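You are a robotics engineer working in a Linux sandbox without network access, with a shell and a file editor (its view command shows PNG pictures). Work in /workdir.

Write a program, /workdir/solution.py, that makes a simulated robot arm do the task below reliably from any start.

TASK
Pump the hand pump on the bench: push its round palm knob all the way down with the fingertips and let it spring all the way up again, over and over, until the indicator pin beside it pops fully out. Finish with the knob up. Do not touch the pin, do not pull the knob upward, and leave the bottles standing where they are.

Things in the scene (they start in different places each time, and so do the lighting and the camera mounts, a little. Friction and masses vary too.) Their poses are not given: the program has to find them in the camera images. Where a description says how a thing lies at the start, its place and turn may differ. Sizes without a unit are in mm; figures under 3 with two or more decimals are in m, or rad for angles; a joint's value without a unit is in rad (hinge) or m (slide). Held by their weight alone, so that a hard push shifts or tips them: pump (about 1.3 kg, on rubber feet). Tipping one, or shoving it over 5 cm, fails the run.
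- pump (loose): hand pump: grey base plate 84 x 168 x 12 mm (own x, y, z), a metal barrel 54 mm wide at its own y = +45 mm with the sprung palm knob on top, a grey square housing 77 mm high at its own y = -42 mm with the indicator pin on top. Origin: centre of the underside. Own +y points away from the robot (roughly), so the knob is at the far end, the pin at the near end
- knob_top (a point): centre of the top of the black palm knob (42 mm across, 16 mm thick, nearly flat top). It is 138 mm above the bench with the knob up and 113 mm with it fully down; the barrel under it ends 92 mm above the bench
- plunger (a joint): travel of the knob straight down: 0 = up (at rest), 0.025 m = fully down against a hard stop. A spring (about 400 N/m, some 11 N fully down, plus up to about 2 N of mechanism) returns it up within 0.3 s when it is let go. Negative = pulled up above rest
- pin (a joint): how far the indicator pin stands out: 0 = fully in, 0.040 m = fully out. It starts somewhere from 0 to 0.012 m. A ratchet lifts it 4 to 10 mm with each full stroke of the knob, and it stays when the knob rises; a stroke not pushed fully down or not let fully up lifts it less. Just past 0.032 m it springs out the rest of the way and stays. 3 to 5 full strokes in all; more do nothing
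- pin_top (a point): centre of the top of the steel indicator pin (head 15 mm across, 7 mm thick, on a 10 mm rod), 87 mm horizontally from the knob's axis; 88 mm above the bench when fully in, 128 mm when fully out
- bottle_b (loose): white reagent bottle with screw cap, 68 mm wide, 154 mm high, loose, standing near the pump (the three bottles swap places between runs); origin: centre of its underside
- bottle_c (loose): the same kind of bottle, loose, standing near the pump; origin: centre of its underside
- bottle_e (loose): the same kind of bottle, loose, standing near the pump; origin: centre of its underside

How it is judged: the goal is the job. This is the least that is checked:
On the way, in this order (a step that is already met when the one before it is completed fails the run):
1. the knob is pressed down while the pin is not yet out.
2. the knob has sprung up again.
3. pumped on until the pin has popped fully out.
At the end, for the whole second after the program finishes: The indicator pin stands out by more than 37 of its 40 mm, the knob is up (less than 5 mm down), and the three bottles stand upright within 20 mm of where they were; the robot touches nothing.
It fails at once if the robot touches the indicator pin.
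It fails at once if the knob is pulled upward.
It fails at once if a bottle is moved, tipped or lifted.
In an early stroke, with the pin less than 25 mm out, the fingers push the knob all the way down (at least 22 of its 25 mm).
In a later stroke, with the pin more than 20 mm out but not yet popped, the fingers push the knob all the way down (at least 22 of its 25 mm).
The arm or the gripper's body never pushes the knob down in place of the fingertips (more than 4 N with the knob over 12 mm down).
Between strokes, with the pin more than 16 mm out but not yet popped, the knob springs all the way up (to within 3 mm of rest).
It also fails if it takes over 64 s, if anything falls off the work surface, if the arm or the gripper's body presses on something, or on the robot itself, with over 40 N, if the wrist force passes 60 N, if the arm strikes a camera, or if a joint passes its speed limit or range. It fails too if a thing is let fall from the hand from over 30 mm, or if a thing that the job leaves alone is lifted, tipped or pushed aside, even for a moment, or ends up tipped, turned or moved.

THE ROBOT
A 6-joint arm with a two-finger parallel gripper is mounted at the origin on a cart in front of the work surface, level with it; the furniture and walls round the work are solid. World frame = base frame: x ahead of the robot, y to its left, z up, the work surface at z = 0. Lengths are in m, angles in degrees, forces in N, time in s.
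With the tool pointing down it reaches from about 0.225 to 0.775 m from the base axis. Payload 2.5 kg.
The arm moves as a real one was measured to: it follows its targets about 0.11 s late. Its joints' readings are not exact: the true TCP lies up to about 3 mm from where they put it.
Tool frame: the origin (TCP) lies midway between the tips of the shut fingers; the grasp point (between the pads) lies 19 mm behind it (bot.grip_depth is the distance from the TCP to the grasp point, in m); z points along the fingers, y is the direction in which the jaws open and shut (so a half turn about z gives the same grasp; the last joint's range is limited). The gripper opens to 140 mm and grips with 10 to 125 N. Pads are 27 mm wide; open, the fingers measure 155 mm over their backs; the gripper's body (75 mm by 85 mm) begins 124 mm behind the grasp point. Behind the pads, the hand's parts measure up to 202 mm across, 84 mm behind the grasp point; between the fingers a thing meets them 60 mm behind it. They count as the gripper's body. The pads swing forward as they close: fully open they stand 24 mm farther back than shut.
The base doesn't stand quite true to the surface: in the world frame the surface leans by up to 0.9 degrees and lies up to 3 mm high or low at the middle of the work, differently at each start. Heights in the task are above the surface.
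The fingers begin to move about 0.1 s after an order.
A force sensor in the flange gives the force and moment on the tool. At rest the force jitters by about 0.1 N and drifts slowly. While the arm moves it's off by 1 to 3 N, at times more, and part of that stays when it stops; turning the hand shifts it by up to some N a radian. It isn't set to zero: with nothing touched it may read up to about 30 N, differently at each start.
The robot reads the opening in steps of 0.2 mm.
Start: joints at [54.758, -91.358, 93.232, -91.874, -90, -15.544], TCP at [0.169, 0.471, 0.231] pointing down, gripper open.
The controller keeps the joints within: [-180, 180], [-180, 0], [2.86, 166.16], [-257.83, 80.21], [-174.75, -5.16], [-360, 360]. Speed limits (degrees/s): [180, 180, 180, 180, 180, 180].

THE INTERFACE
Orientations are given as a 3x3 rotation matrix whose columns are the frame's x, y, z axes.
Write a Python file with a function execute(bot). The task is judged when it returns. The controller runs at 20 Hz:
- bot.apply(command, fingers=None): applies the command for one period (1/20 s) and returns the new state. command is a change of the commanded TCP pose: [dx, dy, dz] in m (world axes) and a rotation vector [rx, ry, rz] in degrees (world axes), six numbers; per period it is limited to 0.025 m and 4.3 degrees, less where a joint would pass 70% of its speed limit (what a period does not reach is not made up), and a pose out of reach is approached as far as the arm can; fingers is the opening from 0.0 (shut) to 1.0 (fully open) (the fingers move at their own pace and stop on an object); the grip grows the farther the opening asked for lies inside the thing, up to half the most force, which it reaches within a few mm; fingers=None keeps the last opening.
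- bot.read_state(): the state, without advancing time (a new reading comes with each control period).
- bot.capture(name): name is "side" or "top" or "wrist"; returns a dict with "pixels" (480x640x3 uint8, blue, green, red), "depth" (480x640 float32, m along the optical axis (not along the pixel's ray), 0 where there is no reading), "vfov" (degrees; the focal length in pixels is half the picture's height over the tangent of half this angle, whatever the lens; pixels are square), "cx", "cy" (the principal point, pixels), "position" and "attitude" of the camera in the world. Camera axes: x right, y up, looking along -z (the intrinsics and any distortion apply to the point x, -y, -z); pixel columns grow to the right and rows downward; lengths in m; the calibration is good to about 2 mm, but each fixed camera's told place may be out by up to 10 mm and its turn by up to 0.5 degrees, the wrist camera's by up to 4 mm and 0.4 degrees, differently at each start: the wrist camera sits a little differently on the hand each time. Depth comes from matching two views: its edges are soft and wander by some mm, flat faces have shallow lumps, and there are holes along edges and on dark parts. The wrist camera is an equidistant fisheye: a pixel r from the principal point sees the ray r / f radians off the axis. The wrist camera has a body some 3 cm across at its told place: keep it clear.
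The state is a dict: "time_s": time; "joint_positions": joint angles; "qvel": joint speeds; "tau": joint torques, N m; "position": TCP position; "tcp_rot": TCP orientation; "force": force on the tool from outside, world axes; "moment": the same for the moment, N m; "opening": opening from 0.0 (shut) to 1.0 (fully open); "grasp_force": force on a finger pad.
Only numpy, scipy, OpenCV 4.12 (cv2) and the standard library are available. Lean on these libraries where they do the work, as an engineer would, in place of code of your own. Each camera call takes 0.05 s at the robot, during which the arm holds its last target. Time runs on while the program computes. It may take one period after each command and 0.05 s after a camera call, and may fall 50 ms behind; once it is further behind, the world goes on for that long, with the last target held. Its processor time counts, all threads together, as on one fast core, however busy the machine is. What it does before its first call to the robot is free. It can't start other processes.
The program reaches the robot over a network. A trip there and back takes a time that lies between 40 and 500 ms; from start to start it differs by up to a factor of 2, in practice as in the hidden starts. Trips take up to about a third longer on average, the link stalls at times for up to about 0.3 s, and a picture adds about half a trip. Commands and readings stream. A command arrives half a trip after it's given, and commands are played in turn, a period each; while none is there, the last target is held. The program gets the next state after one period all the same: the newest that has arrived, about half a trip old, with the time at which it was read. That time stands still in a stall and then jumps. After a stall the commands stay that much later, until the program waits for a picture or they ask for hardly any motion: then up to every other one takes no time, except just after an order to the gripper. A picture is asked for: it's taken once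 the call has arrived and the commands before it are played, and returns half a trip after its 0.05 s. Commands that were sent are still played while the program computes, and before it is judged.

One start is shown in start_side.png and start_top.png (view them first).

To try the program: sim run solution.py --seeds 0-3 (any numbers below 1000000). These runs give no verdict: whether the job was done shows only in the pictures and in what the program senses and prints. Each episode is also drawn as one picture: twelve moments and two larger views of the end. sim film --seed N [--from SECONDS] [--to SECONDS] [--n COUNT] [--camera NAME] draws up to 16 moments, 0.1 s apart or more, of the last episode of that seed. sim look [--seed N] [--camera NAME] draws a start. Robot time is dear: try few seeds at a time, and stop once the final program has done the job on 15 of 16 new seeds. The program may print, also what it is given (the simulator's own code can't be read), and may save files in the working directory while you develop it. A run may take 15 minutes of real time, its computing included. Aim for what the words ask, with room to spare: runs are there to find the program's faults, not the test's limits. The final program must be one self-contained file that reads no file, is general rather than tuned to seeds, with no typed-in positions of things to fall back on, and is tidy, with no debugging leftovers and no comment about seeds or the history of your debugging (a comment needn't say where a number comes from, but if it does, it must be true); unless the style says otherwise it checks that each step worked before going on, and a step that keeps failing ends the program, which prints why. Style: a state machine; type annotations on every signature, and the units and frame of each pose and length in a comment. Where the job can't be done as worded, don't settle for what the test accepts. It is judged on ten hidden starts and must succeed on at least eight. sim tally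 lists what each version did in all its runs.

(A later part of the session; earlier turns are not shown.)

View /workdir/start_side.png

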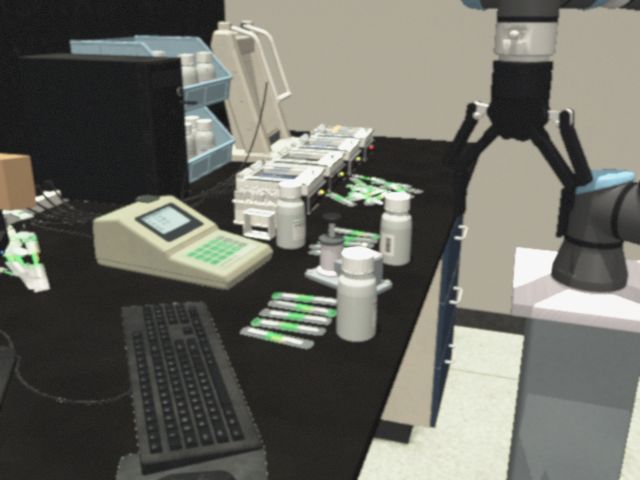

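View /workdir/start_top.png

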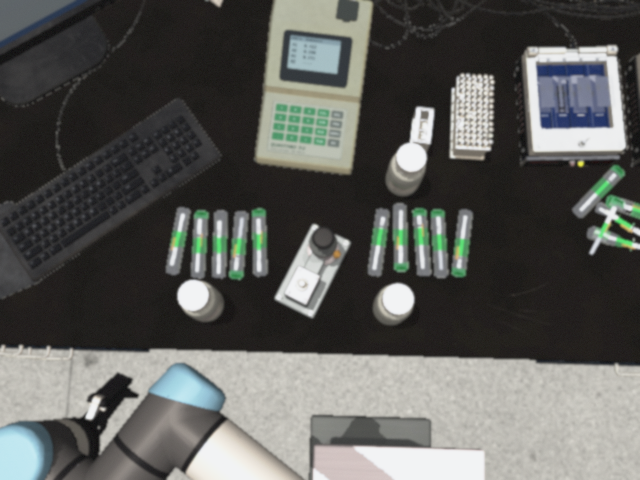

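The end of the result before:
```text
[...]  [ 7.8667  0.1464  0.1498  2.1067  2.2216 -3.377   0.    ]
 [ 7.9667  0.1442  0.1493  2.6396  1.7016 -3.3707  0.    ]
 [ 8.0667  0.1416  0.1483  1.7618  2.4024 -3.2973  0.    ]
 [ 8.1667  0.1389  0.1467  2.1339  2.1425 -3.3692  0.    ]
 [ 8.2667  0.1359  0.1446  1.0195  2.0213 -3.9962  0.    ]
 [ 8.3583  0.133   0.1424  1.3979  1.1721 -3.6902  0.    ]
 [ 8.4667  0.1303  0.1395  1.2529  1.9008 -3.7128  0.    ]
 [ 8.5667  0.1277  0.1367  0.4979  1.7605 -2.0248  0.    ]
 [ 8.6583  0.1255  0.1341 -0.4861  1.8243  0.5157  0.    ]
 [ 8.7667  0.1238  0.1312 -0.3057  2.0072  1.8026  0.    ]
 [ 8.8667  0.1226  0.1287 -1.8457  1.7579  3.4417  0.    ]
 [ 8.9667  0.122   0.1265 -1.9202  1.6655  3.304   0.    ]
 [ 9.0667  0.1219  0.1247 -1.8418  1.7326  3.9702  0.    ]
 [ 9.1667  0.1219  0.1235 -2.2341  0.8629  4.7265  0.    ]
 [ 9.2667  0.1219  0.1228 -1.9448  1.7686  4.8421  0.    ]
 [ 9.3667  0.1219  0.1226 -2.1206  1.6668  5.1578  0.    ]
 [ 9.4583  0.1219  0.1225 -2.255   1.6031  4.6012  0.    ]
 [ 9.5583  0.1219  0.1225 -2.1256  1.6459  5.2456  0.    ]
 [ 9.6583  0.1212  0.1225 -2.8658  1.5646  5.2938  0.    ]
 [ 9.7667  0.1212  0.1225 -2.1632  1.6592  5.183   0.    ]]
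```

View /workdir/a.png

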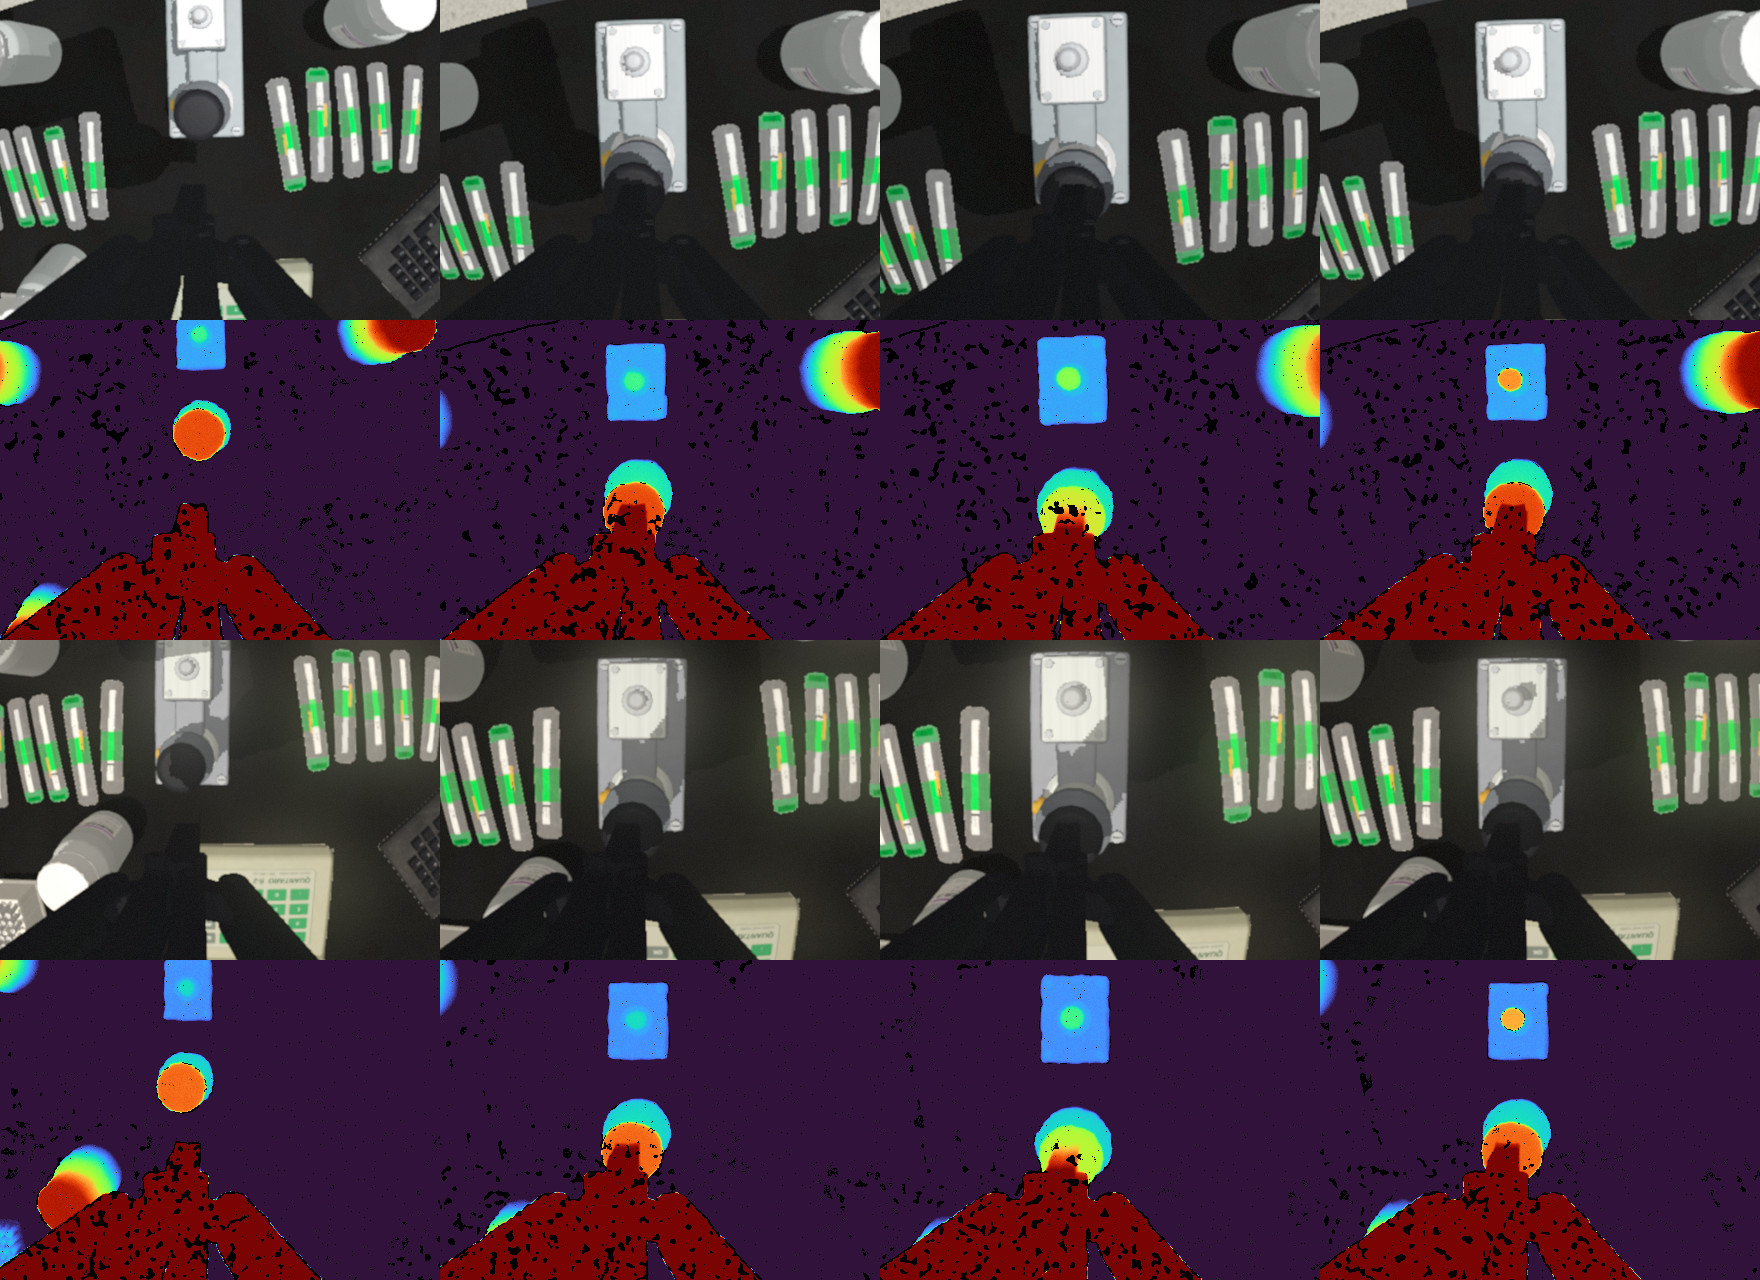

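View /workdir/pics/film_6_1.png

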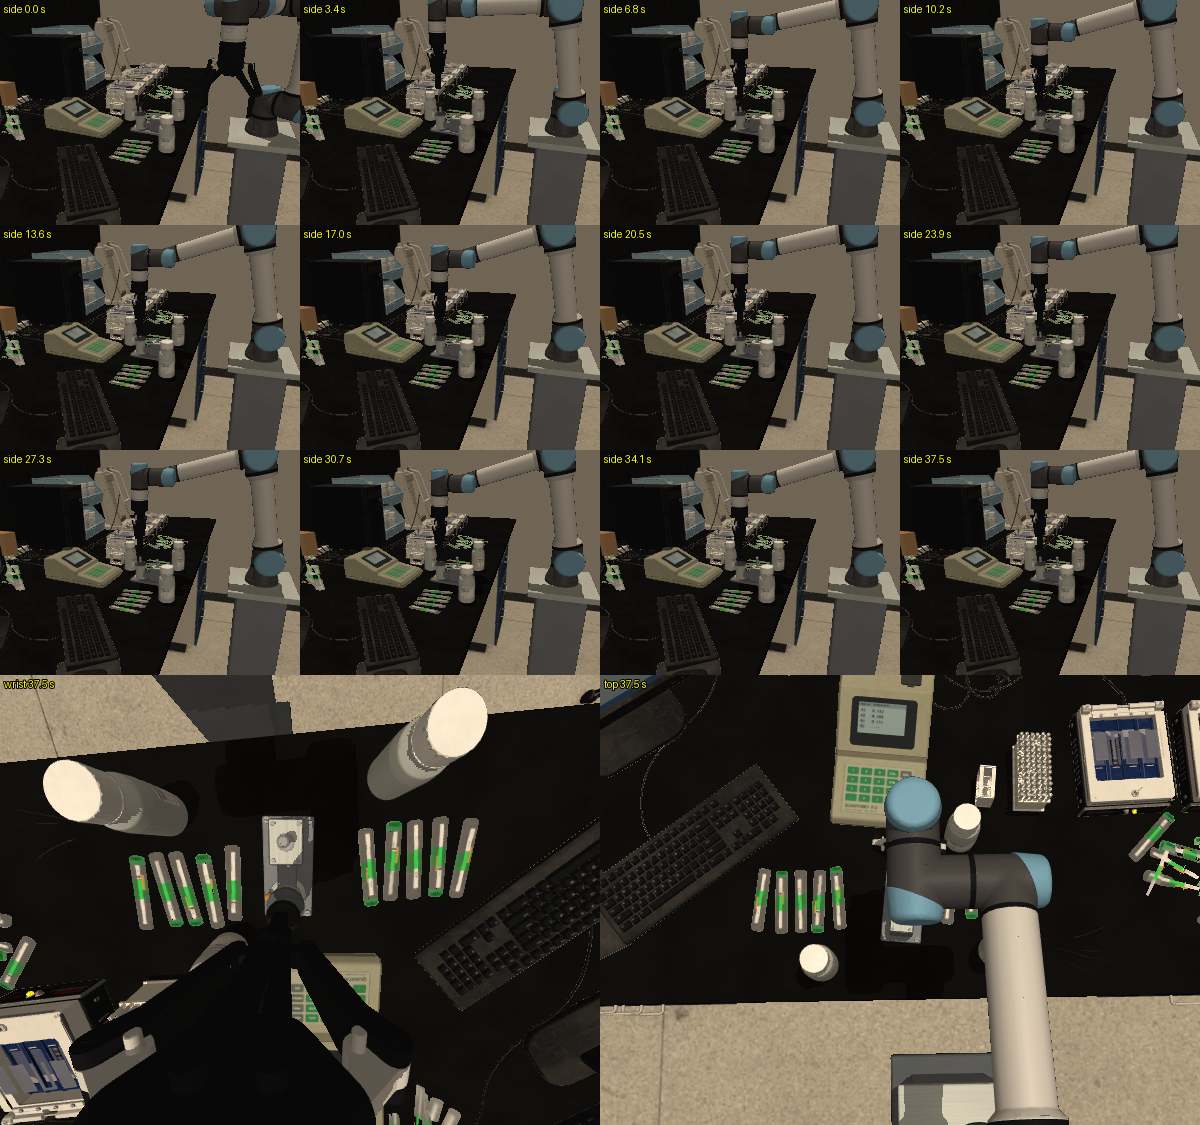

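```bash
cd /workdir; cat > solution.py <<'E'
"""Work a hand pump with the shut fingertips until its indicator pin pops out.

The top camera finds the pump and the wrist camera refines it. The hand is turned so
that the wrist camera looks down on the pin, and so sees both pin and knob during every
stroke. A press ends on the hard stop, felt by force and confirmed in the picture.

Lengths are in m, forces in N and times in s. Positions, directions and forces are in
the world frame (x ahead, y left, z up) unless a comment says otherwise.
"""
from __future__ import annotations

from dataclasses import dataclass
from enum import Enum, auto
from typing import Any, Callable

import cv2
import numpy as np
from scipy.spatial.transform import Rotation

UP = np.array([0.0, 0.0, 1.0])  # unit vector, world

# The pump.
KNOB_HEIGHT = 0.138      # m above the bench, knob up
KNOB_RADIUS = 0.021      # m
STROKE = 0.025           # m, knob travel down to the hard stop
HOUSING_HEIGHT = 0.077   # m above the bench
HOUSING_AREA = 0.0027    # m^2, top face
PIN_DISTANCE = 0.087     # m, horizontally from the knob's axis
PIN_IN_HEIGHT = 0.088    # m above the bench, pin fully in

# Motion.
PERIOD = 0.05            # s
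SETTLE_PERIODS = 6       # the arm trails its target
TRAVEL_SPEED = 0.16      # m/s, mean
NEAR_SPEED = 0.07        # m/s, mean, just above the pump
STROKE_SPEED = 0.035     # m/s, mean
TURN_SPEED = 40.0        # deg/s, mean
ARRIVAL_ERROR = 0.003    # m, allowed between the TCP and its target in free space
VIEW_RISE = 0.09         # m, TCP above the knob for travel and viewing; clears the bottles
VIEW_BEYOND = 0.045      # m, TCP horizontally past the knob, so the fingers don't hide it
HOVER_RISE = 0.012       # m, TCP above the knob between strokes
FIRST_PRESS = 0.015      # m, TCP below the knob's top before the stop has been felt
PROBE_STEP = 0.0004      # m, smallest step down toward the stop

# Forces.
STOP_FORCE = 16.5        # N, more than the spring and the mechanism can give
GUARD_FORCE = 35.0       # N, a change this large during a move aborts it
SIDE_YIELD = 1.0e-4      # m/N, sideways give that relieves the shear on the knob
SIDE_YIELD_MAX = 0.0006  # m per step and horizontal axis

# Checks.
KNOB_DOWN = 0.0225       # m of seen travel that confirms a full press
KNOB_UP = 0.0025         # m of seen travel under which the knob is up
PIN_OUT = 0.036          # m of seen extension; the pin cannot rest between 0.033 and 0.040
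PIN_GAIN = 0.002         # m, least rise of the pin expected of a stroke
MIN_POINTS = 25          # depth pixels needed to measure a face
MAX_PROBES = 12          # steps toward the stop in one press
MAX_FAILURES = 3         # of any one state
TIME_LIMIT = 57.0        # s, no step starts later than this


class StepFailed(Exception):
    """A step did not have the effect it should have had."""


class State(Enum):
    SURVEY = auto()
    LOCATE = auto()
    HOVER = auto()
    PRESS = auto()
    RELEASE = auto()
    RETREAT = auto()
    DONE = auto()


@dataclass
class View:
    points: np.ndarray  # HxWx3, m, world; NaN where there is no depth
    grey: np.ndarray    # HxW brightness


@dataclass
class Face:
    """A level patch of surface."""
    centre: np.ndarray  # m, world
    area: float         # m^2
    grey: float


@dataclass
class Pump:
    knob: np.ndarray     # m, world: centre of the knob's top, knob up
    housing: np.ndarray  # m, world: centre of the housing's top, on the pin's axis

    def toward_pin(self) -> np.ndarray:
        """Horizontal unit vector from the knob to the pin, world."""
        offset = (self.housing - self.knob) * [1.0, 1.0, 0.0]  # m, world
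        return offset / np.linalg.norm(offset)


@dataclass
class Gauge:
    travel: float  # m, knob below its rest
    pin: float     # m, pin out


def take_view(bot: Any, camera: str) -> View:
    """Take a picture and turn its depth into world points."""
    shot = bot.capture(camera)
    depth = np.where(shot["depth"] > 0, shot["depth"], np.nan)  # m along the optical axis
    rows, cols = depth.shape
    focal = rows / 2 / np.tan(np.radians(shot["vfov"]) / 2)  # pixels
    u, v = np.meshgrid((np.arange(cols) - shot["cx"]) / focal,
                       (np.arange(rows) - shot["cy"]) / focal)
    if camera == "wrist":  # equidistant fisheye
        angle = np.maximum(np.hypot(u, v), 1e-9)  # rad off the axis
        stretch = np.tan(angle) / angle
        u, v = u * stretch, v * stretch
    local = np.stack([u * depth, -v * depth, -depth], axis=-1)  # m, camera frame
    points = local.reshape(-1, 3) @ shot["attitude"].T + shot["position"]  # m, world
    return View(points.reshape(rows, cols, 3), cv2.cvtColor(shot["pixels"], cv2.COLOR_BGR2GRAY))


def commonest_level(heights: np.ndarray, what: str) -> float:
    """Median (m, world z) of the 4 mm slab that holds most of the heights (m, world z)."""
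    if len(heights) < MIN_POINTS:
        raise StepFailed(f"too little depth on the {what}")
    ordered = np.sort(heights)
    ends = np.searchsorted(ordered, ordered + 0.004)
    start = int(np.argmax(ends - np.arange(len(ordered))))
    return float(np.median(ordered[start:ends[start]]))


def find_faces(view: View, height: float, tolerance: float) -> list[Face]:
    """The separate level patches within tolerance (m) of a height (m, world z)."""
    in_band = np.abs(view.points[..., 2] - height) < tolerance
    kernel = np.ones((3, 3), np.uint8)
    mask = cv2.morphologyEx(in_band.astype(np.uint8), cv2.MORPH_CLOSE, kernel)
    count, labels, stats, _ = cv2.connectedComponentsWithStats(
        cv2.morphologyEx(mask, cv2.MORPH_OPEN, kernel))
    labels, band, greys = labels[in_band], view.points[in_band], view.grey[in_band]
    faces = []
    for label in range(1, count):
        if stats[label, cv2.CC_STAT_AREA] < 2 * MIN_POINTS:
            continue
        member = labels == label
        points = band[member]  # m, world
        level = commonest_level(points[:, 2], "patch")  # m, world z
        flat = np.abs(points[:, 2] - level) < 0.006
        outline = cv2.convexHull((points[flat, :2] * 1e3).astype(np.float32))  # mm, world xy
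        moments = cv2.moments(outline)
        if moments["m00"] > 0:
            x, y = (moments[key] / moments["m00"] / 1e3 for key in ("m10", "m01"))  # m, world
            faces.append(Face(np.array([x, y, level]), moments["m00"] / 1e6,
                              float(np.median(greys[member][flat]))))
    return faces


def find_pump(view: View) -> Pump:
    """Find a dark knob-sized face with a paler housing at the right place next to it."""
    drop = KNOB_HEIGHT - HOUSING_HEIGHT  # m, knob's top to housing's top
    matches = []
    for knob in find_faces(view, KNOB_HEIGHT, 0.028):
        knob_misfit = abs(np.log(knob.area / (np.pi * KNOB_RADIUS ** 2)))
        if knob_misfit > 0.8:
            continue
        for housing in find_faces(view, knob.centre[2] - drop, 0.012):
            offset = housing.centre - knob.centre  # m, world
            place_error = np.hypot(np.hypot(*offset[:2]) - PIN_DISTANCE, offset[2] + drop)  # m
            housing_misfit = abs(np.log(housing.area / HOUSING_AREA))
            if place_error < 0.015 and housing_misfit < 0.7 and knob.grey < 0.75 * housing.grey:
                matches.append((knob_misfit + housing_misfit + place_error / 0.015,
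                                Pump(knob.centre, housing.centre)))
    if not matches:
        raise StepFailed("the pump is not to be seen")
    return min(matches, key=lambda match: match[0])[1]


def heights_near(view: View, centre: np.ndarray, radius: float,
                 low: float, high: float) -> np.ndarray:
    """Heights (m, world z) between low and high within a horizontal radius (m) of centre."""
    points = view.points[(view.points[..., 2] > low) & (view.points[..., 2] < high)]  # m, world
    return points[np.linalg.norm(points[:, :2] - centre[:2], axis=1) < radius, 2]


def read_gauge(view: View, pump: Pump) -> Gauge:
    """Measure knob and pin against the housing's top, which cancels the camera's offset."""
    expected = pump.housing[2]  # m, world z
    deck = commonest_level(  # m, world z of the housing's top in this view
        heights_near(view, pump.housing, 0.022, expected - 0.007, expected + 0.007), "housing")
    rest = deck + pump.knob[2] - expected  # m, world z of the knob's top when up
    knob = commonest_level(  # m, world z
        heights_near(view, pump.knob, KNOB_RADIUS - 0.002, rest - STROKE - 0.005, rest + 0.005),
        "knob")
    pin_in = deck + PIN_IN_HEIGHT - HOUSING_HEIGHT  # m, world z of the pin's top when in
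    pin = commonest_level(  # m, world z
        heights_near(view, pump.housing, 0.012, pin_in - 0.005, pin_in + 0.046), "pin")
    return Gauge(rest - knob, pin - pin_in)


class Arm:
    """Smooth moves of the shut hand; keeps track of the commanded TCP pose."""

    def __init__(self, bot: Any) -> None:
        self.bot = bot
        self.state = bot.read_state()
        self.adopt_measured_pose()

    def adopt_measured_pose(self) -> None:
        self.target = np.array(self.state["position"])               # m, world
        self.attitude = Rotation.from_matrix(self.state["tcp_rot"])  # tool to world

    def step(self, shift: np.ndarray, turn: np.ndarray) -> None:
        """Command one period: shift in m and turn as a rotation vector in degrees, world."""
        self.state = self.bot.apply(np.r_[shift, turn], fingers=0.0)
        self.target = self.target + shift
        self.attitude = Rotation.from_rotvec(turn, degrees=True) * self.attitude

    def hold(self, periods: int) -> np.ndarray:
        """Keep still and return the mean force reading (N, world)."""
        forces = []
        for _ in range(periods):
            self.step(np.zeros(3), np.zeros(3))
            forces.append(self.state["force"])
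        return np.mean(forces, axis=0)

    def move(self, goal: np.ndarray, speed: float, attitude: Rotation | None = None,
             guarded: bool = True) -> None:
        """Ease the TCP along a line to goal (m, world) at a mean speed (m/s)."""
        shift = goal - self.target  # m, world
        turn = np.zeros(3)          # degrees, world
        if attitude is not None:
            turn = (attitude * self.attitude.inv()).as_rotvec(degrees=True)
        duration = max(np.linalg.norm(shift) / speed, np.linalg.norm(turn) / TURN_SPEED)  # s
        phases = np.linspace(0.0, np.pi, int(duration / PERIOD) + 3)
        start_force = np.array(self.state["force"])  # N, world
        for share in np.diff(-np.cos(phases) / 2):
            self.step(shift * share, turn * share)
            if guarded and np.linalg.norm(self.state["force"] - start_force) > GUARD_FORCE:
                raise StepFailed("the hand met something unexpected")

    def rise_to(self, height: float) -> None:
        """Go straight up to a height (m, world z) if the TCP is below it."""
        if self.target[2] < height:
            self.move(np.r_[self.target[:2], height], NEAR_SPEED, guarded=False)

    def sense(self) -> tuple[View, np.ndarray]:
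        """The wrist view and the force reading (N, world) once the arm has settled.

        A picture waits for all earlier commands, so the readings after it are not stale.
        """
        self.hold(SETTLE_PERIODS)
        view = take_view(self.bot, "wrist")
        return view, self.hold(3)

    def check_arrived(self) -> None:
        """Check, settled in free space, that the TCP is on its target with the fingers shut."""
        error = np.linalg.norm(self.state["position"] - self.target)  # m
        if error > ARRIVAL_ERROR:
            self.adopt_measured_pose()
            raise StepFailed(f"the hand is {error * 1e3:.0f} mm off its target")
        if self.state["opening"] > 0.03:
            raise StepFailed("the fingers are not shut")


class PumpJob:
    """The state machine: each handler does one step, checks it and names the next state."""

    def __init__(self, bot: Any) -> None:
        self.arm = Arm(bot)
        self.pump: Pump | None = None
        self.bottom = np.zeros(3)      # m, world: TCP target for the next press
        self.free_force = np.zeros(3)  # N, world: the reading with nothing touched
        self.pin = 0.0                 # m, pin out when last seen with the knob up
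        self.strokes = 0
        self.handlers: dict[State, Callable[[], State]] = {
            State.SURVEY: self.survey, State.LOCATE: self.locate, State.HOVER: self.hover,
            State.PRESS: self.press, State.RELEASE: self.release, State.RETREAT: self.retreat}

    def run(self) -> None:
        state = State.SURVEY
        failures = dict.fromkeys(State, 0)
        while state is not State.DONE:
            if self.arm.state["time_s"] > TIME_LIMIT:
                self.give_up(f"out of time before {state.name}")
                return
            try:
                state = self.handlers[state]()
            except StepFailed as reason:
                failures[state] += 1
                if failures[state] >= MAX_FAILURES:
                    self.give_up(f"{state.name} keeps failing: {reason}")
                    return
                print(f"{state.name} failed, trying again: {reason}")
                state = State.SURVEY if self.pump is None else State.LOCATE

    def give_up(self, reason: str) -> None:
        print(f"Giving up: {reason}")
        if self.pump is not None:
            self.lift_clear()

    def lift_clear(self) -> None:
        self.arm.rise_to(self.pump.knob[2] + VIEW_RISE)

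    def survey(self) -> State:
        """Find the pump roughly with the top camera."""
        self.arm.hold(1)
        self.pump = find_pump(take_view(self.arm.bot, "top"))
        return State.LOCATE

    def locate(self) -> State:
        """Bring the wrist camera, which sits toward tool +x, over the pump and find it exactly."""
        self.lift_clear()
        along = self.pump.toward_pin()
        attitude = Rotation.from_matrix(np.column_stack([along, np.cross(-UP, along), -UP]))
        viewpoint = self.pump.knob + VIEW_RISE * UP - VIEW_BEYOND * along  # m, world
        self.arm.move(viewpoint, TRAVEL_SPEED, attitude)
        view, _ = self.arm.sense()
        self.arm.check_arrived()
        self.pump = find_pump(view)
        return State.HOVER

    def hover(self) -> State:
        """Come down to just above the knob and take the starting readings."""
        self.arm.move(self.pump.knob + HOVER_RISE * UP, NEAR_SPEED)
        self.bottom = self.pump.knob - FIRST_PRESS * UP
        self.pin = self.check_knob_up().pin
        print(f"pin starts {self.pin * 1e3:.1f} mm out")
        return State.RETREAT if self.pin > PIN_OUT else State.PRESS

    def press(self) -> State:
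        """Push the knob down, then go on in small steps until it is on its hard stop."""
        goal = self.bottom  # m, world
        for _ in range(MAX_PROBES):
            self.arm.move(goal, STROKE_SPEED)
            view, force = self.arm.sense()
            load = force - self.free_force  # N, world
            travel = read_gauge(view, self.pump).travel  # m
            give = np.clip(load[:2] * SIDE_YIELD, -SIDE_YIELD_MAX, SIDE_YIELD_MAX)  # m, world xy
            if load[2] > STOP_FORCE:
                if travel < KNOB_DOWN:
                    raise StepFailed(f"the knob is blocked {travel * 1e3:.1f} mm down")
                self.bottom = goal
                self.strokes += 1
                print(f"stroke {self.strokes}: knob {travel * 1e3:.1f} mm down, "
                      f"{load[2]:.1f} N down and {np.hypot(*load[:2]):.1f} N sideways")
                return State.RELEASE
            descent = np.clip(STROKE - travel - PROBE_STEP, PROBE_STEP, STROKE / 2)  # m
            goal = goal + np.r_[give, -descent]
            if goal[2] < self.pump.knob[2] - STROKE - HOVER_RISE:
                break
        raise StepFailed("the knob's hard stop was not felt")

    def release(self) -> State:
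        """Lift off the knob, and check that it came up and that the pin rose."""
        self.arm.move(self.pump.knob + HOVER_RISE * UP, STROKE_SPEED, guarded=False)
        before, self.pin = self.pin, self.check_knob_up().pin  # m
        print(f"knob up, pin {self.pin * 1e3:.1f} mm out")
        if self.pin > PIN_OUT:
            return State.RETREAT
        if self.pin - before < PIN_GAIN:
            raise StepFailed("the stroke did not lift the pin")
        return State.PRESS

    def retreat(self) -> State:
        """Back away upward and confirm the result from there."""
        self.arm.move(self.pump.knob + VIEW_RISE * UP - VIEW_BEYOND * self.pump.toward_pin(),
                      NEAR_SPEED)
        view, _ = self.arm.sense()
        self.arm.check_arrived()
        seen = find_pump(view)
        gauge = read_gauge(view, seen)
        if gauge.pin < PIN_OUT:
            raise StepFailed(f"the pin is only {gauge.pin * 1e3:.1f} mm out")
        shift = np.linalg.norm(seen.knob - self.pump.knob)  # m
        print(f"Done in {self.strokes} strokes: pin {gauge.pin * 1e3:.1f} mm out, "
              f"knob up and {shift * 1e3:.1f} mm from where it was")
        return State.DONE

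    def check_knob_up(self) -> Gauge:
        """With the hand just above the knob, check that the knob is up and tare the force."""
        view, self.free_force = self.arm.sense()
        self.arm.check_arrived()
        gauge = read_gauge(view, self.pump)
        if gauge.travel > KNOB_UP:
            raise StepFailed(f"the knob stays {gauge.travel * 1e3:.1f} mm down")
        return gauge


def execute(bot: Any) -> None:
    PumpJob(bot).run()
E
cat > off.py <<'E'
import pickle,glob,time,numpy as np, solution as S
np.set_printoptions(suppress=True,precision=4)
class B:
    def __init__(s,c): s.c=c
    def capture(s,n): return s.c
def show(v):
    p=S.find_pump(v)
    for h,t in((.138,.028),(p.knob[2]-.061,.012)):
        for f in S.find_faces(v,h,t):
            if np.linalg.norm(f.centre-p.knob)<.2: print("    ",f)
    return p
for f in sorted(glob.glob("cap_*.pkl")):
    t=time.process_time(); v=S.take_view(B(pickle.load(open(f,"rb"))["top"]),"top"); S.find_pump(v); print(time.process_time()-t); print(show(v))
for f in sorted(glob.glob("p2_*.pkl")):
    caps=pickle.load(open(f,"rb"))[0]; p=show(S.take_view(B(caps[1]),"wrist")); print(p)
    for c in caps[1:]:
        t=time.process_time(); print(S.read_gauge(S.take_view(B(c),"wrist"),p),time.process_time()-t)
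E
python3 off.py
```

```text
0.5261317920000002
     Face(centre=array([0.6638, 0.014 , 0.1563]), area=0.001778982002758603, grey=246.0)
     Face(centre=array([0.5587, 0.1649, 0.1412]), area=0.0009304847616157495, grey=79.0)
     Face(centre=array([0.6397, 0.0181, 0.0738]), area=0.00027396911741251097, grey=110.0)
     Face(centre=array([0.544 , 0.1645, 0.0898]), area=0.0004564479681714438, grey=102.0)
     Face(centre=array([0.4799, 0.1326, 0.0792]), area=0.002669201327409479, grey=242.0)
Pump(knob=array([0.5587, 0.1649, 0.1412]), housing=array([0.4799, 0.1326, 0.0792]))
0.3105416779999999
     Face(centre=array([0.6739, 0.0331, 0.1591]), area=0.0018723495427774323, grey=246.0)
     Face(centre=array([0.5086, 0.1436, 0.143 ]), area=0.0009920370497852563, grey=58.0)
     Face(centre=array([0.4077, 0.0055, 0.156 ]), area=0.0017538706598876597, grey=247.0)
     Face(centre=array([0.6514, 0.0463, 0.0724]), area=0.0005491226239598473, grey=123.0)
     Face(centre=array([0.4228, 0.157 , 0.0854]), area=0.002243874225038802, grey=239.0)
Pump(knob=array([0.5086, 0.1436, 0.143 ]), housing=array([0.4228, 0.157 , 0.0854]))
0.3798724240000002
     Face(centre=array([0.4856, 0.1904, 0.1398]), area=0.000963213910266757, grey=64.0)
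     Face(centre=array([0.4119, 0.371 , 0.1565]), area=0.0017342547686533072, grey=247.0)
     Face(centre=array([0.4682, 0.1905, 0.088 ]), area=0.00025224695915402847, grey=113.0)
     Face(centre=array([0.4034, 0.2008, 0.0799]), area=0.00230107134706364, grey=246.0)
Pump(knob=array([0.4856, 0.1904, 0.1398]), housing=array([0.4034, 0.2008, 0.0799]))
0.22637742999999988
     Face(centre=array([0.655 , 0.0296, 0.1438]), area=0.0018139766987357144, grey=246.0)
     Face(centre=array([0.5605, 0.1498, 0.1333]), area=0.0008803320921803824, grey=51.0)
     Face(centre=array([0.6313, 0.0371, 0.0771]), area=0.0005081818273806421, grey=108.0)
     Face(centre=array([0.5447, 0.1483, 0.0816]), area=0.0005022109082667157, grey=83.0)
     Face(centre=array([0.4718, 0.1575, 0.0727]), area=0.002556581296122167, grey=229.0)
Pump(knob=array([0.5605, 0.1498, 0.1333]), housing=array([0.4718, 0.1575, 0.0727]))
     Face(centre=array([0.4086, 0.3708, 0.1574]), area=0.0022665815453105607, grey=255.0)
     Face(centre=array([0.487 , 0.1904, 0.1422]), area=0.0012071471204487608, grey=67.0)
     Face(centre=array([0.4013, 0.1997, 0.0821]), area=0.002589650383785367, grey=255.0)
     Face(centre=array([0.417 , 0.3492, 0.0897]), area=0.0007956917341966182, grey=132.0)
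     Face(centre=array([0.4633, 0.1922, 0.0928]), area=4.649732814007439e-05, grey=126.0)
     Face(centre=array([0.4809, 0.2129, 0.0925]), area=8.240834517637267e-05, grey=134.0)
Pump(knob=array([0.487 , 0.1904, 0.1422]), housing=array([0.4013, 0.1997, 0.0821]))
Gauge(travel=np.float64(2.453402915322811e-05), pin=0.004959657390142327) 0.3493038429999995
Gauge(travel=np.float64(0.00010727739025070959), pin=0.005504595202496035) 0.23880181300000025
Gauge(travel=np.float64(0.024997817587289528), pin=0.013318884366028058) 0.31845279000000026
Gauge(travel=np.float64(0.00037301753070195787), pin=0.01347902066076638) 0.3618784269999997
Gauge(travel=np.float64(0.02492697711806416), pin=0.02134924897001446) 0.35075218500000016
Gauge(travel=np.float64(0.0004168121245780032), pin=0.02143266530524783) 0.33898759000000034
Gauge(travel=np.float64(0.02485511561968401), pin=0.029400721708954164) 0.33888651999999997
Gauge(travel=np.float64(-0.00014574652920248954), pin=0.029279121844012226) 0.32993619400000007
Gauge(travel=np.float64(0.025007428557309253), pin=0.03904327141752188) 0.2485558869999993
Gauge(travel=np.float64(-0.00010291078004484588), pin=0.038959624797163375) 0.15811038799999988
Gauge(travel=np.float64(0.02495714673089139), pin=0.039063590872409196) 0.22443233500000037
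Gauge(travel=np.float64(-0.00023100364478875757), pin=0.039070202757387165) 0.15111508700000087
     Face(centre=array([0.5709, 0.1344, 0.138 ]), area=0.0011817555949147792, grey=52.0)
     Face(centre=array([0.6616, 0.0148, 0.1526]), area=0.0016710488056771696, grey=255.0)
     Face(centre=array([0.4836, 0.1423, 0.0787]), area=0.0026557251421439, grey=221.0)
     Face(centre=array([0.5622, 0.1419, 0.0884]), area=0.0010107066573845224, grey=92.0)
     Face(centre=array([0.651 , 0.0323, 0.0853]), area=0.0008738016315353161, grey=128.0)
Pump(knob=array([0.5709, 0.1344, 0.138 ]), housing=array([0.4836, 0.1423, 0.0787]))
Gauge(travel=np.float64(0.00011402327254655953), pin=0.0012497338515115725) 0.12832537200000083
Gauge(travel=np.float64(9.912292205435658e-05), pin=0.001391859977304441) 0.14355573799999988
Gauge(travel=np.float64(0.025134467795139087), pin=0.009255520441721218) 0.12843920500000117
Gauge(travel=np.float64(0.0006018700403531141), pin=0.009267691792388635) 0.1281509180000011
Gauge(travel=np.float64(0.025031996446272214), pin=0.017360315172420857) 0.14161907199999924
Gauge(travel=np.float64(0.0006146426468433552), pin=0.017288500011029648) 0.11775470799999965
Gauge(travel=np.float64(0.02509264950887241), pin=0.02524369993914198) 0.14372686899999998
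Gauge(travel=np.float64(2.703238971835109e-05), pin=0.02526859443498354) 0.12674952400000095
Gauge(travel=np.float64(0.025038480021708137), pin=0.039113902588415) 0.1273605910000004
Gauge(travel=np.float64(-8.260782423510915e-05), pin=0.03916400606639535) 0.11289431199999989
Gauge(travel=np.float64(0.025030130579539706), pin=0.03910672568367264) 0.12490276599999994
Gauge(travel=np.float64(-7.85176378509389e-05), pin=0.038960779202731374) 0.11424607699999889
```

```bash
cd /workdir; python3 - <<'E'
s=open("solution.py").read()
a=s.index("def take_view"); b=s.index("def commonest_level")
s=s[:a]+'''@lru_cache(maxsize=None)
def pixel_rays(shape: tuple[int, int], vfov: float, cx: float, cy: float,
               fisheye: bool) -> np.ndarray:
    """Each pixel's point at 1 m along the optical axis (HxWx3, m, camera frame)."""
    rows, cols = shape
    focal = rows / 2 / np.tan(np.radians(vfov) / 2)  # pixels
    u, v = np.meshgrid((np.arange(cols) - cx) / focal, (np.arange(rows) - cy) / focal)
    if fisheye:
        angle = np.maximum(np.hypot(u, v), 1e-9)  # rad off the axis
        stretch = np.tan(angle) / angle
        u, v = u * stretch, v * stretch
    return np.dstack([u, -v, -np.ones_like(u)]).astype(np.float32)


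def take_view(bot: Any, camera: str) -> View:
    """Take a picture and turn its depth into world points."""
    shot = bot.capture(camera)
    depth = np.where(shot["depth"] > 0, shot["depth"], np.nan)  # m along the optical axis
    rays = pixel_rays(depth.shape, shot["vfov"], shot["cx"], shot["cy"], camera == "wrist")
    pose = np.column_stack([shot["attitude"], shot["position"]])  # 3x4, camera to world, m
    return View(cv2.transform(rays * depth[..., None], pose),
                cv2.cvtColor(shot["pixels"], cv2.COLOR_BGR2GRAY))


'''+s[b:]
s=s.replace("from typing import","from functools import lru_cache\nfrom typing import")
s=s.replace("KNOB_RADIUS = 0.021      # m\n","KNOB_RADIUS = 0.021      # m\nKNOB_AREA = 0.0011       # m^2, the level part of its top\n")
s=s.replace("knob.area / (np.pi * KNOB_RADIUS ** 2)","knob.area / KNOB_AREA")
s=s.replace("HOUSING_AREA = 0.0027 ","HOUSING_AREA = 0.0025 ")
a=s.index("        self.arm.move(self.pump.knob + VIEW_RISE * UP - VIEW_BEYOND * self.pump.toward_pin(),"); b=s.index("        return State.DONE")
s=s[:a]+'''        self.arm.move(self.pump.viewpoint(), NEAR_SPEED)
        view, _ = self.arm.sense()
        self.arm.check_arrived()
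        gauge = read_gauge(view, self.pump)
        if gauge.pin < PIN_OUT or gauge.travel > KNOB_UP:
            raise StepFailed(f"the pin is {gauge.pin * 1e3:.1f} mm out "
                             f"and the knob {gauge.travel * 1e3:.1f} mm down")
        shift = np.linalg.norm(find_pump(view).housing - self.pump.housing)  # m
        print(f"Done in {self.strokes} strokes: pin {gauge.pin * 1e3:.1f} mm out, knob up, "
              f"pump {shift * 1e3:.1f} mm from where it was")
'''+s[b:]
s=s.replace('''        viewpoint = self.pump.knob + VIEW_RISE * UP - VIEW_BEYOND * along  # m, world
        self.arm.move(viewpoint, TRAVEL_SPEED, attitude)''','''        self.arm.move(self.pump.viewpoint(), TRAVEL_SPEED, attitude)''')
s=s.replace('''        return offset / np.linalg.norm(offset)
''','''        return offset / np.linalg.norm(offset)

    def viewpoint(self) -> np.ndarray:
        """TCP position (m, world) from which the wrist camera sees the whole pump."""
        return self.knob + VIEW_RISE * UP - VIEW_BEYOND * self.toward_pin()
''')
open("solution.py","w").write(s)
E
python3 off.py | grep -v Face; sim run solution.py --seeds 2-5
```

```text
0.1281340580000001
Pump(knob=array([0.5587, 0.1649, 0.1412]), housing=array([0.4799, 0.1326, 0.0792]))
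0.06695966799999997
Pump(knob=array([0.5086, 0.1436, 0.143 ]), housing=array([0.4228, 0.157 , 0.0854]))
0.04597791299999998
Pump(knob=array([0.4856, 0.1904, 0.1398]), housing=array([0.4034, 0.2008, 0.0799]))
0.08128818999999998
Pump(knob=array([0.5605, 0.1498, 0.1333]), housing=array([0.4718, 0.1575, 0.0727]))
Pump(knob=array([0.487 , 0.1904, 0.1422]), housing=array([0.4013, 0.1997, 0.0821]))
Gauge(travel=np.float64(2.4534761905670166e-05), pin=0.004959650278091435) 0.013858740000000314
Gauge(travel=np.float64(0.00010727345943450928), pin=0.0055045931935310405) 0.011956810999999679
Gauge(travel=np.float64(0.024997815489768982), pin=0.013318888783454899) 0.013280377000000065
Gauge(travel=np.float64(0.00037301331758499146), pin=0.013479024112224583) 0.01388614499999985
Gauge(travel=np.float64(0.024926960468292236), pin=0.021349258661270146) 0.01791781200000031
Gauge(travel=np.float64(0.0004168078303337097), pin=0.021432667911052708) 0.014958830000000312
Gauge(travel=np.float64(0.024855099618434906), pin=0.02940072858333588) 0.01184984999999994
Gauge(travel=np.float64(-0.00014575570821762085), pin=0.02927912020683289) 0.012495088999999737
Gauge(travel=np.float64(0.02500741183757782), pin=0.039043277442455296) 0.013247703000000222
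Gauge(travel=np.float64(-0.00010292232036590576), pin=0.03895963722467423) 0.016282093000000053
Gauge(travel=np.float64(0.024957142770290375), pin=0.03906359517574311) 0.020319606000000157
Gauge(travel=np.float64(-0.00023099780082702637), pin=0.03907020384073258) 0.01945189199999975
Pump(knob=array([0.5709, 0.1344, 0.138 ]), housing=array([0.4836, 0.1423, 0.0787]))
Gauge(travel=np.float64(0.00011403113603591919), pin=0.0012497379779815715) 0.014767670999999982
Gauge(travel=np.float64(9.913742542266846e-05), pin=0.0013918503522872966) 0.017493684000000176
Gauge(travel=np.float64(0.02513447403907776), pin=0.009255513489246373) 0.01541893399999994
Gauge(travel=np.float64(0.0006018728017807007), pin=0.009267695188522343) 0.019586572000000135
Gauge(travel=np.float64(0.025032006204128265), pin=0.017360314667224888) 0.02033734900000006
Gauge(travel=np.float64(0.000614657998085022), pin=0.01728849852085114) 0.018555119000000175
Gauge(travel=np.float64(0.025092653930187225), pin=0.025243692040443425) 0.02063114300000013
Gauge(travel=np.float64(2.7038156986236572e-05), pin=0.025268606781959538) 0.019777297000000083
Gauge(travel=np.float64(0.025038473308086395), pin=0.03911391639709473) 0.01921575200000003
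Gauge(travel=np.float64(-8.260458707809448e-05), pin=0.03916399919986725) 0.01881891400000013
Gauge(travel=np.float64(0.025030143558979034), pin=0.0391067191362381) 0.021351984999999907
Gauge(travel=np.float64(-7.852166891098022e-05), pin=0.03896079206466675) 0.02004885699999992
seed 2: ran (30.33 s, 0.07 s of it while the program computed)
  peaks (forces smoothed over 0.04 s; joint_speed as a share of its limit): {'wrist_N': 20.76, 'joint_speed': 0.43}
  printed:
    pin starts 7.2 mm out
    stroke 1: knob 25.0 mm down, 19.1 N down and 2.5 N sideways
    knob up, pin 13.1 mm out
    stroke 2: knob 25.1 mm down, 20.4 N down and 3.8 N sideways
    knob up, pin 21.4 mm out
    stroke 3: knob 25.1 mm down, 20.1 N down and 3.9 N sideways
    knob up, pin 29.4 mm out
    stroke 4: knob 25.1 mm down, 20.9 N down and 3.6 N sideways
    knob up, pin 38.9 mm out
    Done in 4 strokes: pin 38.9 mm out, knob up, pump 0.3 mm from where it was
seed 3: ran (30.38 s, 0.1 s of it while the program computed)
  peaks (forces smoothed over 0.04 s; joint_speed as a share of its limit): {'wrist_N': 20.5, 'joint_speed': 0.47}
  printed:
    pin starts 6.6 mm out
    stroke 1: knob 25.2 mm down, 18.9 N down and 2.4 N sideways
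    knob up, pin 13.3 mm out
    stroke 2: knob 25.3 mm down, 20.6 N down and 2.9 N sideways
    knob up, pin 21.1 mm out
    stroke 3: knob 25.2 mm down, 20.4 N down and 3.6 N sideways
    knob up, pin 29.1 mm out
    stroke 4: knob 25.3 mm down, 20.2 N down and 2.7 N sideways
    knob up, pin 38.9 mm out
    Done in 4 strokes: pin 39.0 mm out, knob up, pump 0.3 mm from where it was
seed 4: ran (25.55 s)
  peaks (forces smoothed over 0.04 s; joint_speed as a share of its limit): {'wrist_N': 19.61, 'joint_speed': 0.41}
  printed:
    pin starts 10.0 mm out
    stroke 1: knob 25.2 mm down, 18.3 N down and 2.2 N sideways
    knob up, pin 17.3 mm out
    stroke 2: knob 25.2 mm down, 20.1 N down and 4.5 N sideways
    knob up, pin 25.3 mm out
    stroke 3: knob 25.2 mm down, 19.9 N down and 4.4 N sideways
    knob up, pin 38.9 mm out
    Done in 3 strokes: pin 38.9 mm out, knob up, pump 0.3 mm from where it was
seed 5: ran (29.67 s)
  peaks (forces smoothed over 0.04 s; joint_speed as a share of its limit): {'wrist_N': 21.5, 'joint_speed': 0.45}
  printed:
    pin starts 4.9 mm out
    stroke 1: knob 25.5 mm down, 19.8 N down and 2.5 N sideways
    knob up, pin 13.5 mm out
    stroke 2: knob 25.4 mm down, 21.2 N down and 3.2 N sideways
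    knob up, pin 21.5 mm out
    stroke 3: knob 25.5 mm down, 21.0 N down and 3.7 N sideways
    knob up, pin 29.4 mm out
    stroke 4: knob 25.4 mm down, 21.6 N down and 4.9 N sideways
    knob up, pin 39.1 mm out
    Done in 4 strokes: pin 38.9 mm out, knob up, pump 0.4 mm from where it was
seed 2 drawn, picture: /workdir/pics/film_10_2.png
seed 3 drawn, picture: /workdir/pics/film_10_3.png
seed 4 drawn, picture: /workdir/pics/film_10_4.png
seed 5 drawn, picture: /workdir/pics/film_10_5.png
4 run
```

View /workdir/pics/film_10_2.png

```bash
cd /workdir; sim film --seed 5 --from 0 --to 14 --n 12 --camera side; sim film --seed 3 --from 4 --to 17 --n 12 --camera wrist
```

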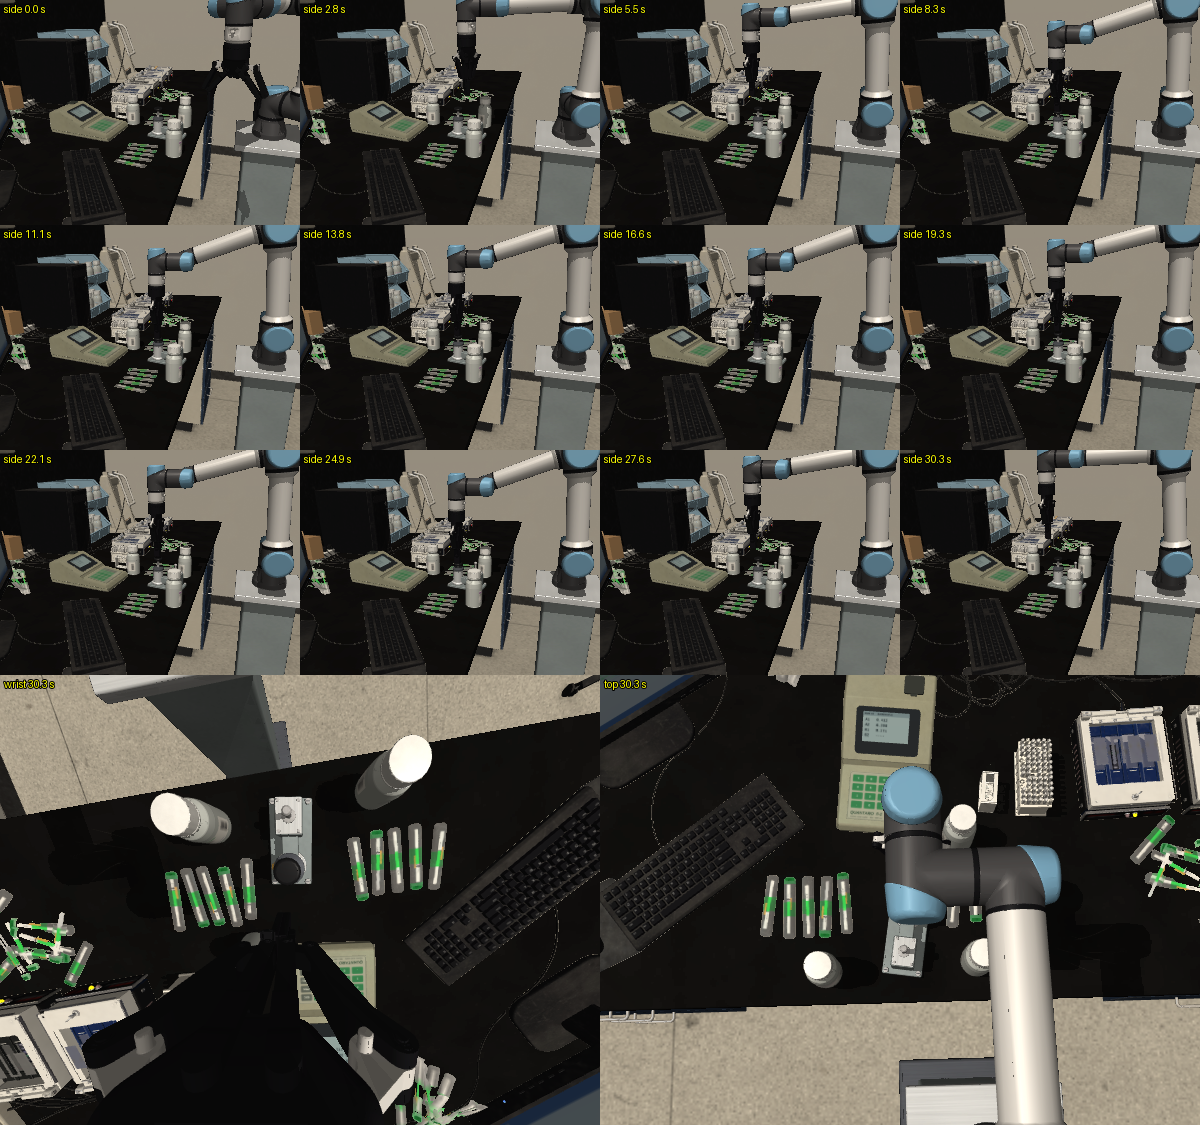

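```text
picture: /workdir/pics/part_0_5.png
picture: /workdir/pics/part_1_3.png
```

View /workdir/pics/part_0_5.png

View /workdir/pics/part_1_3.png

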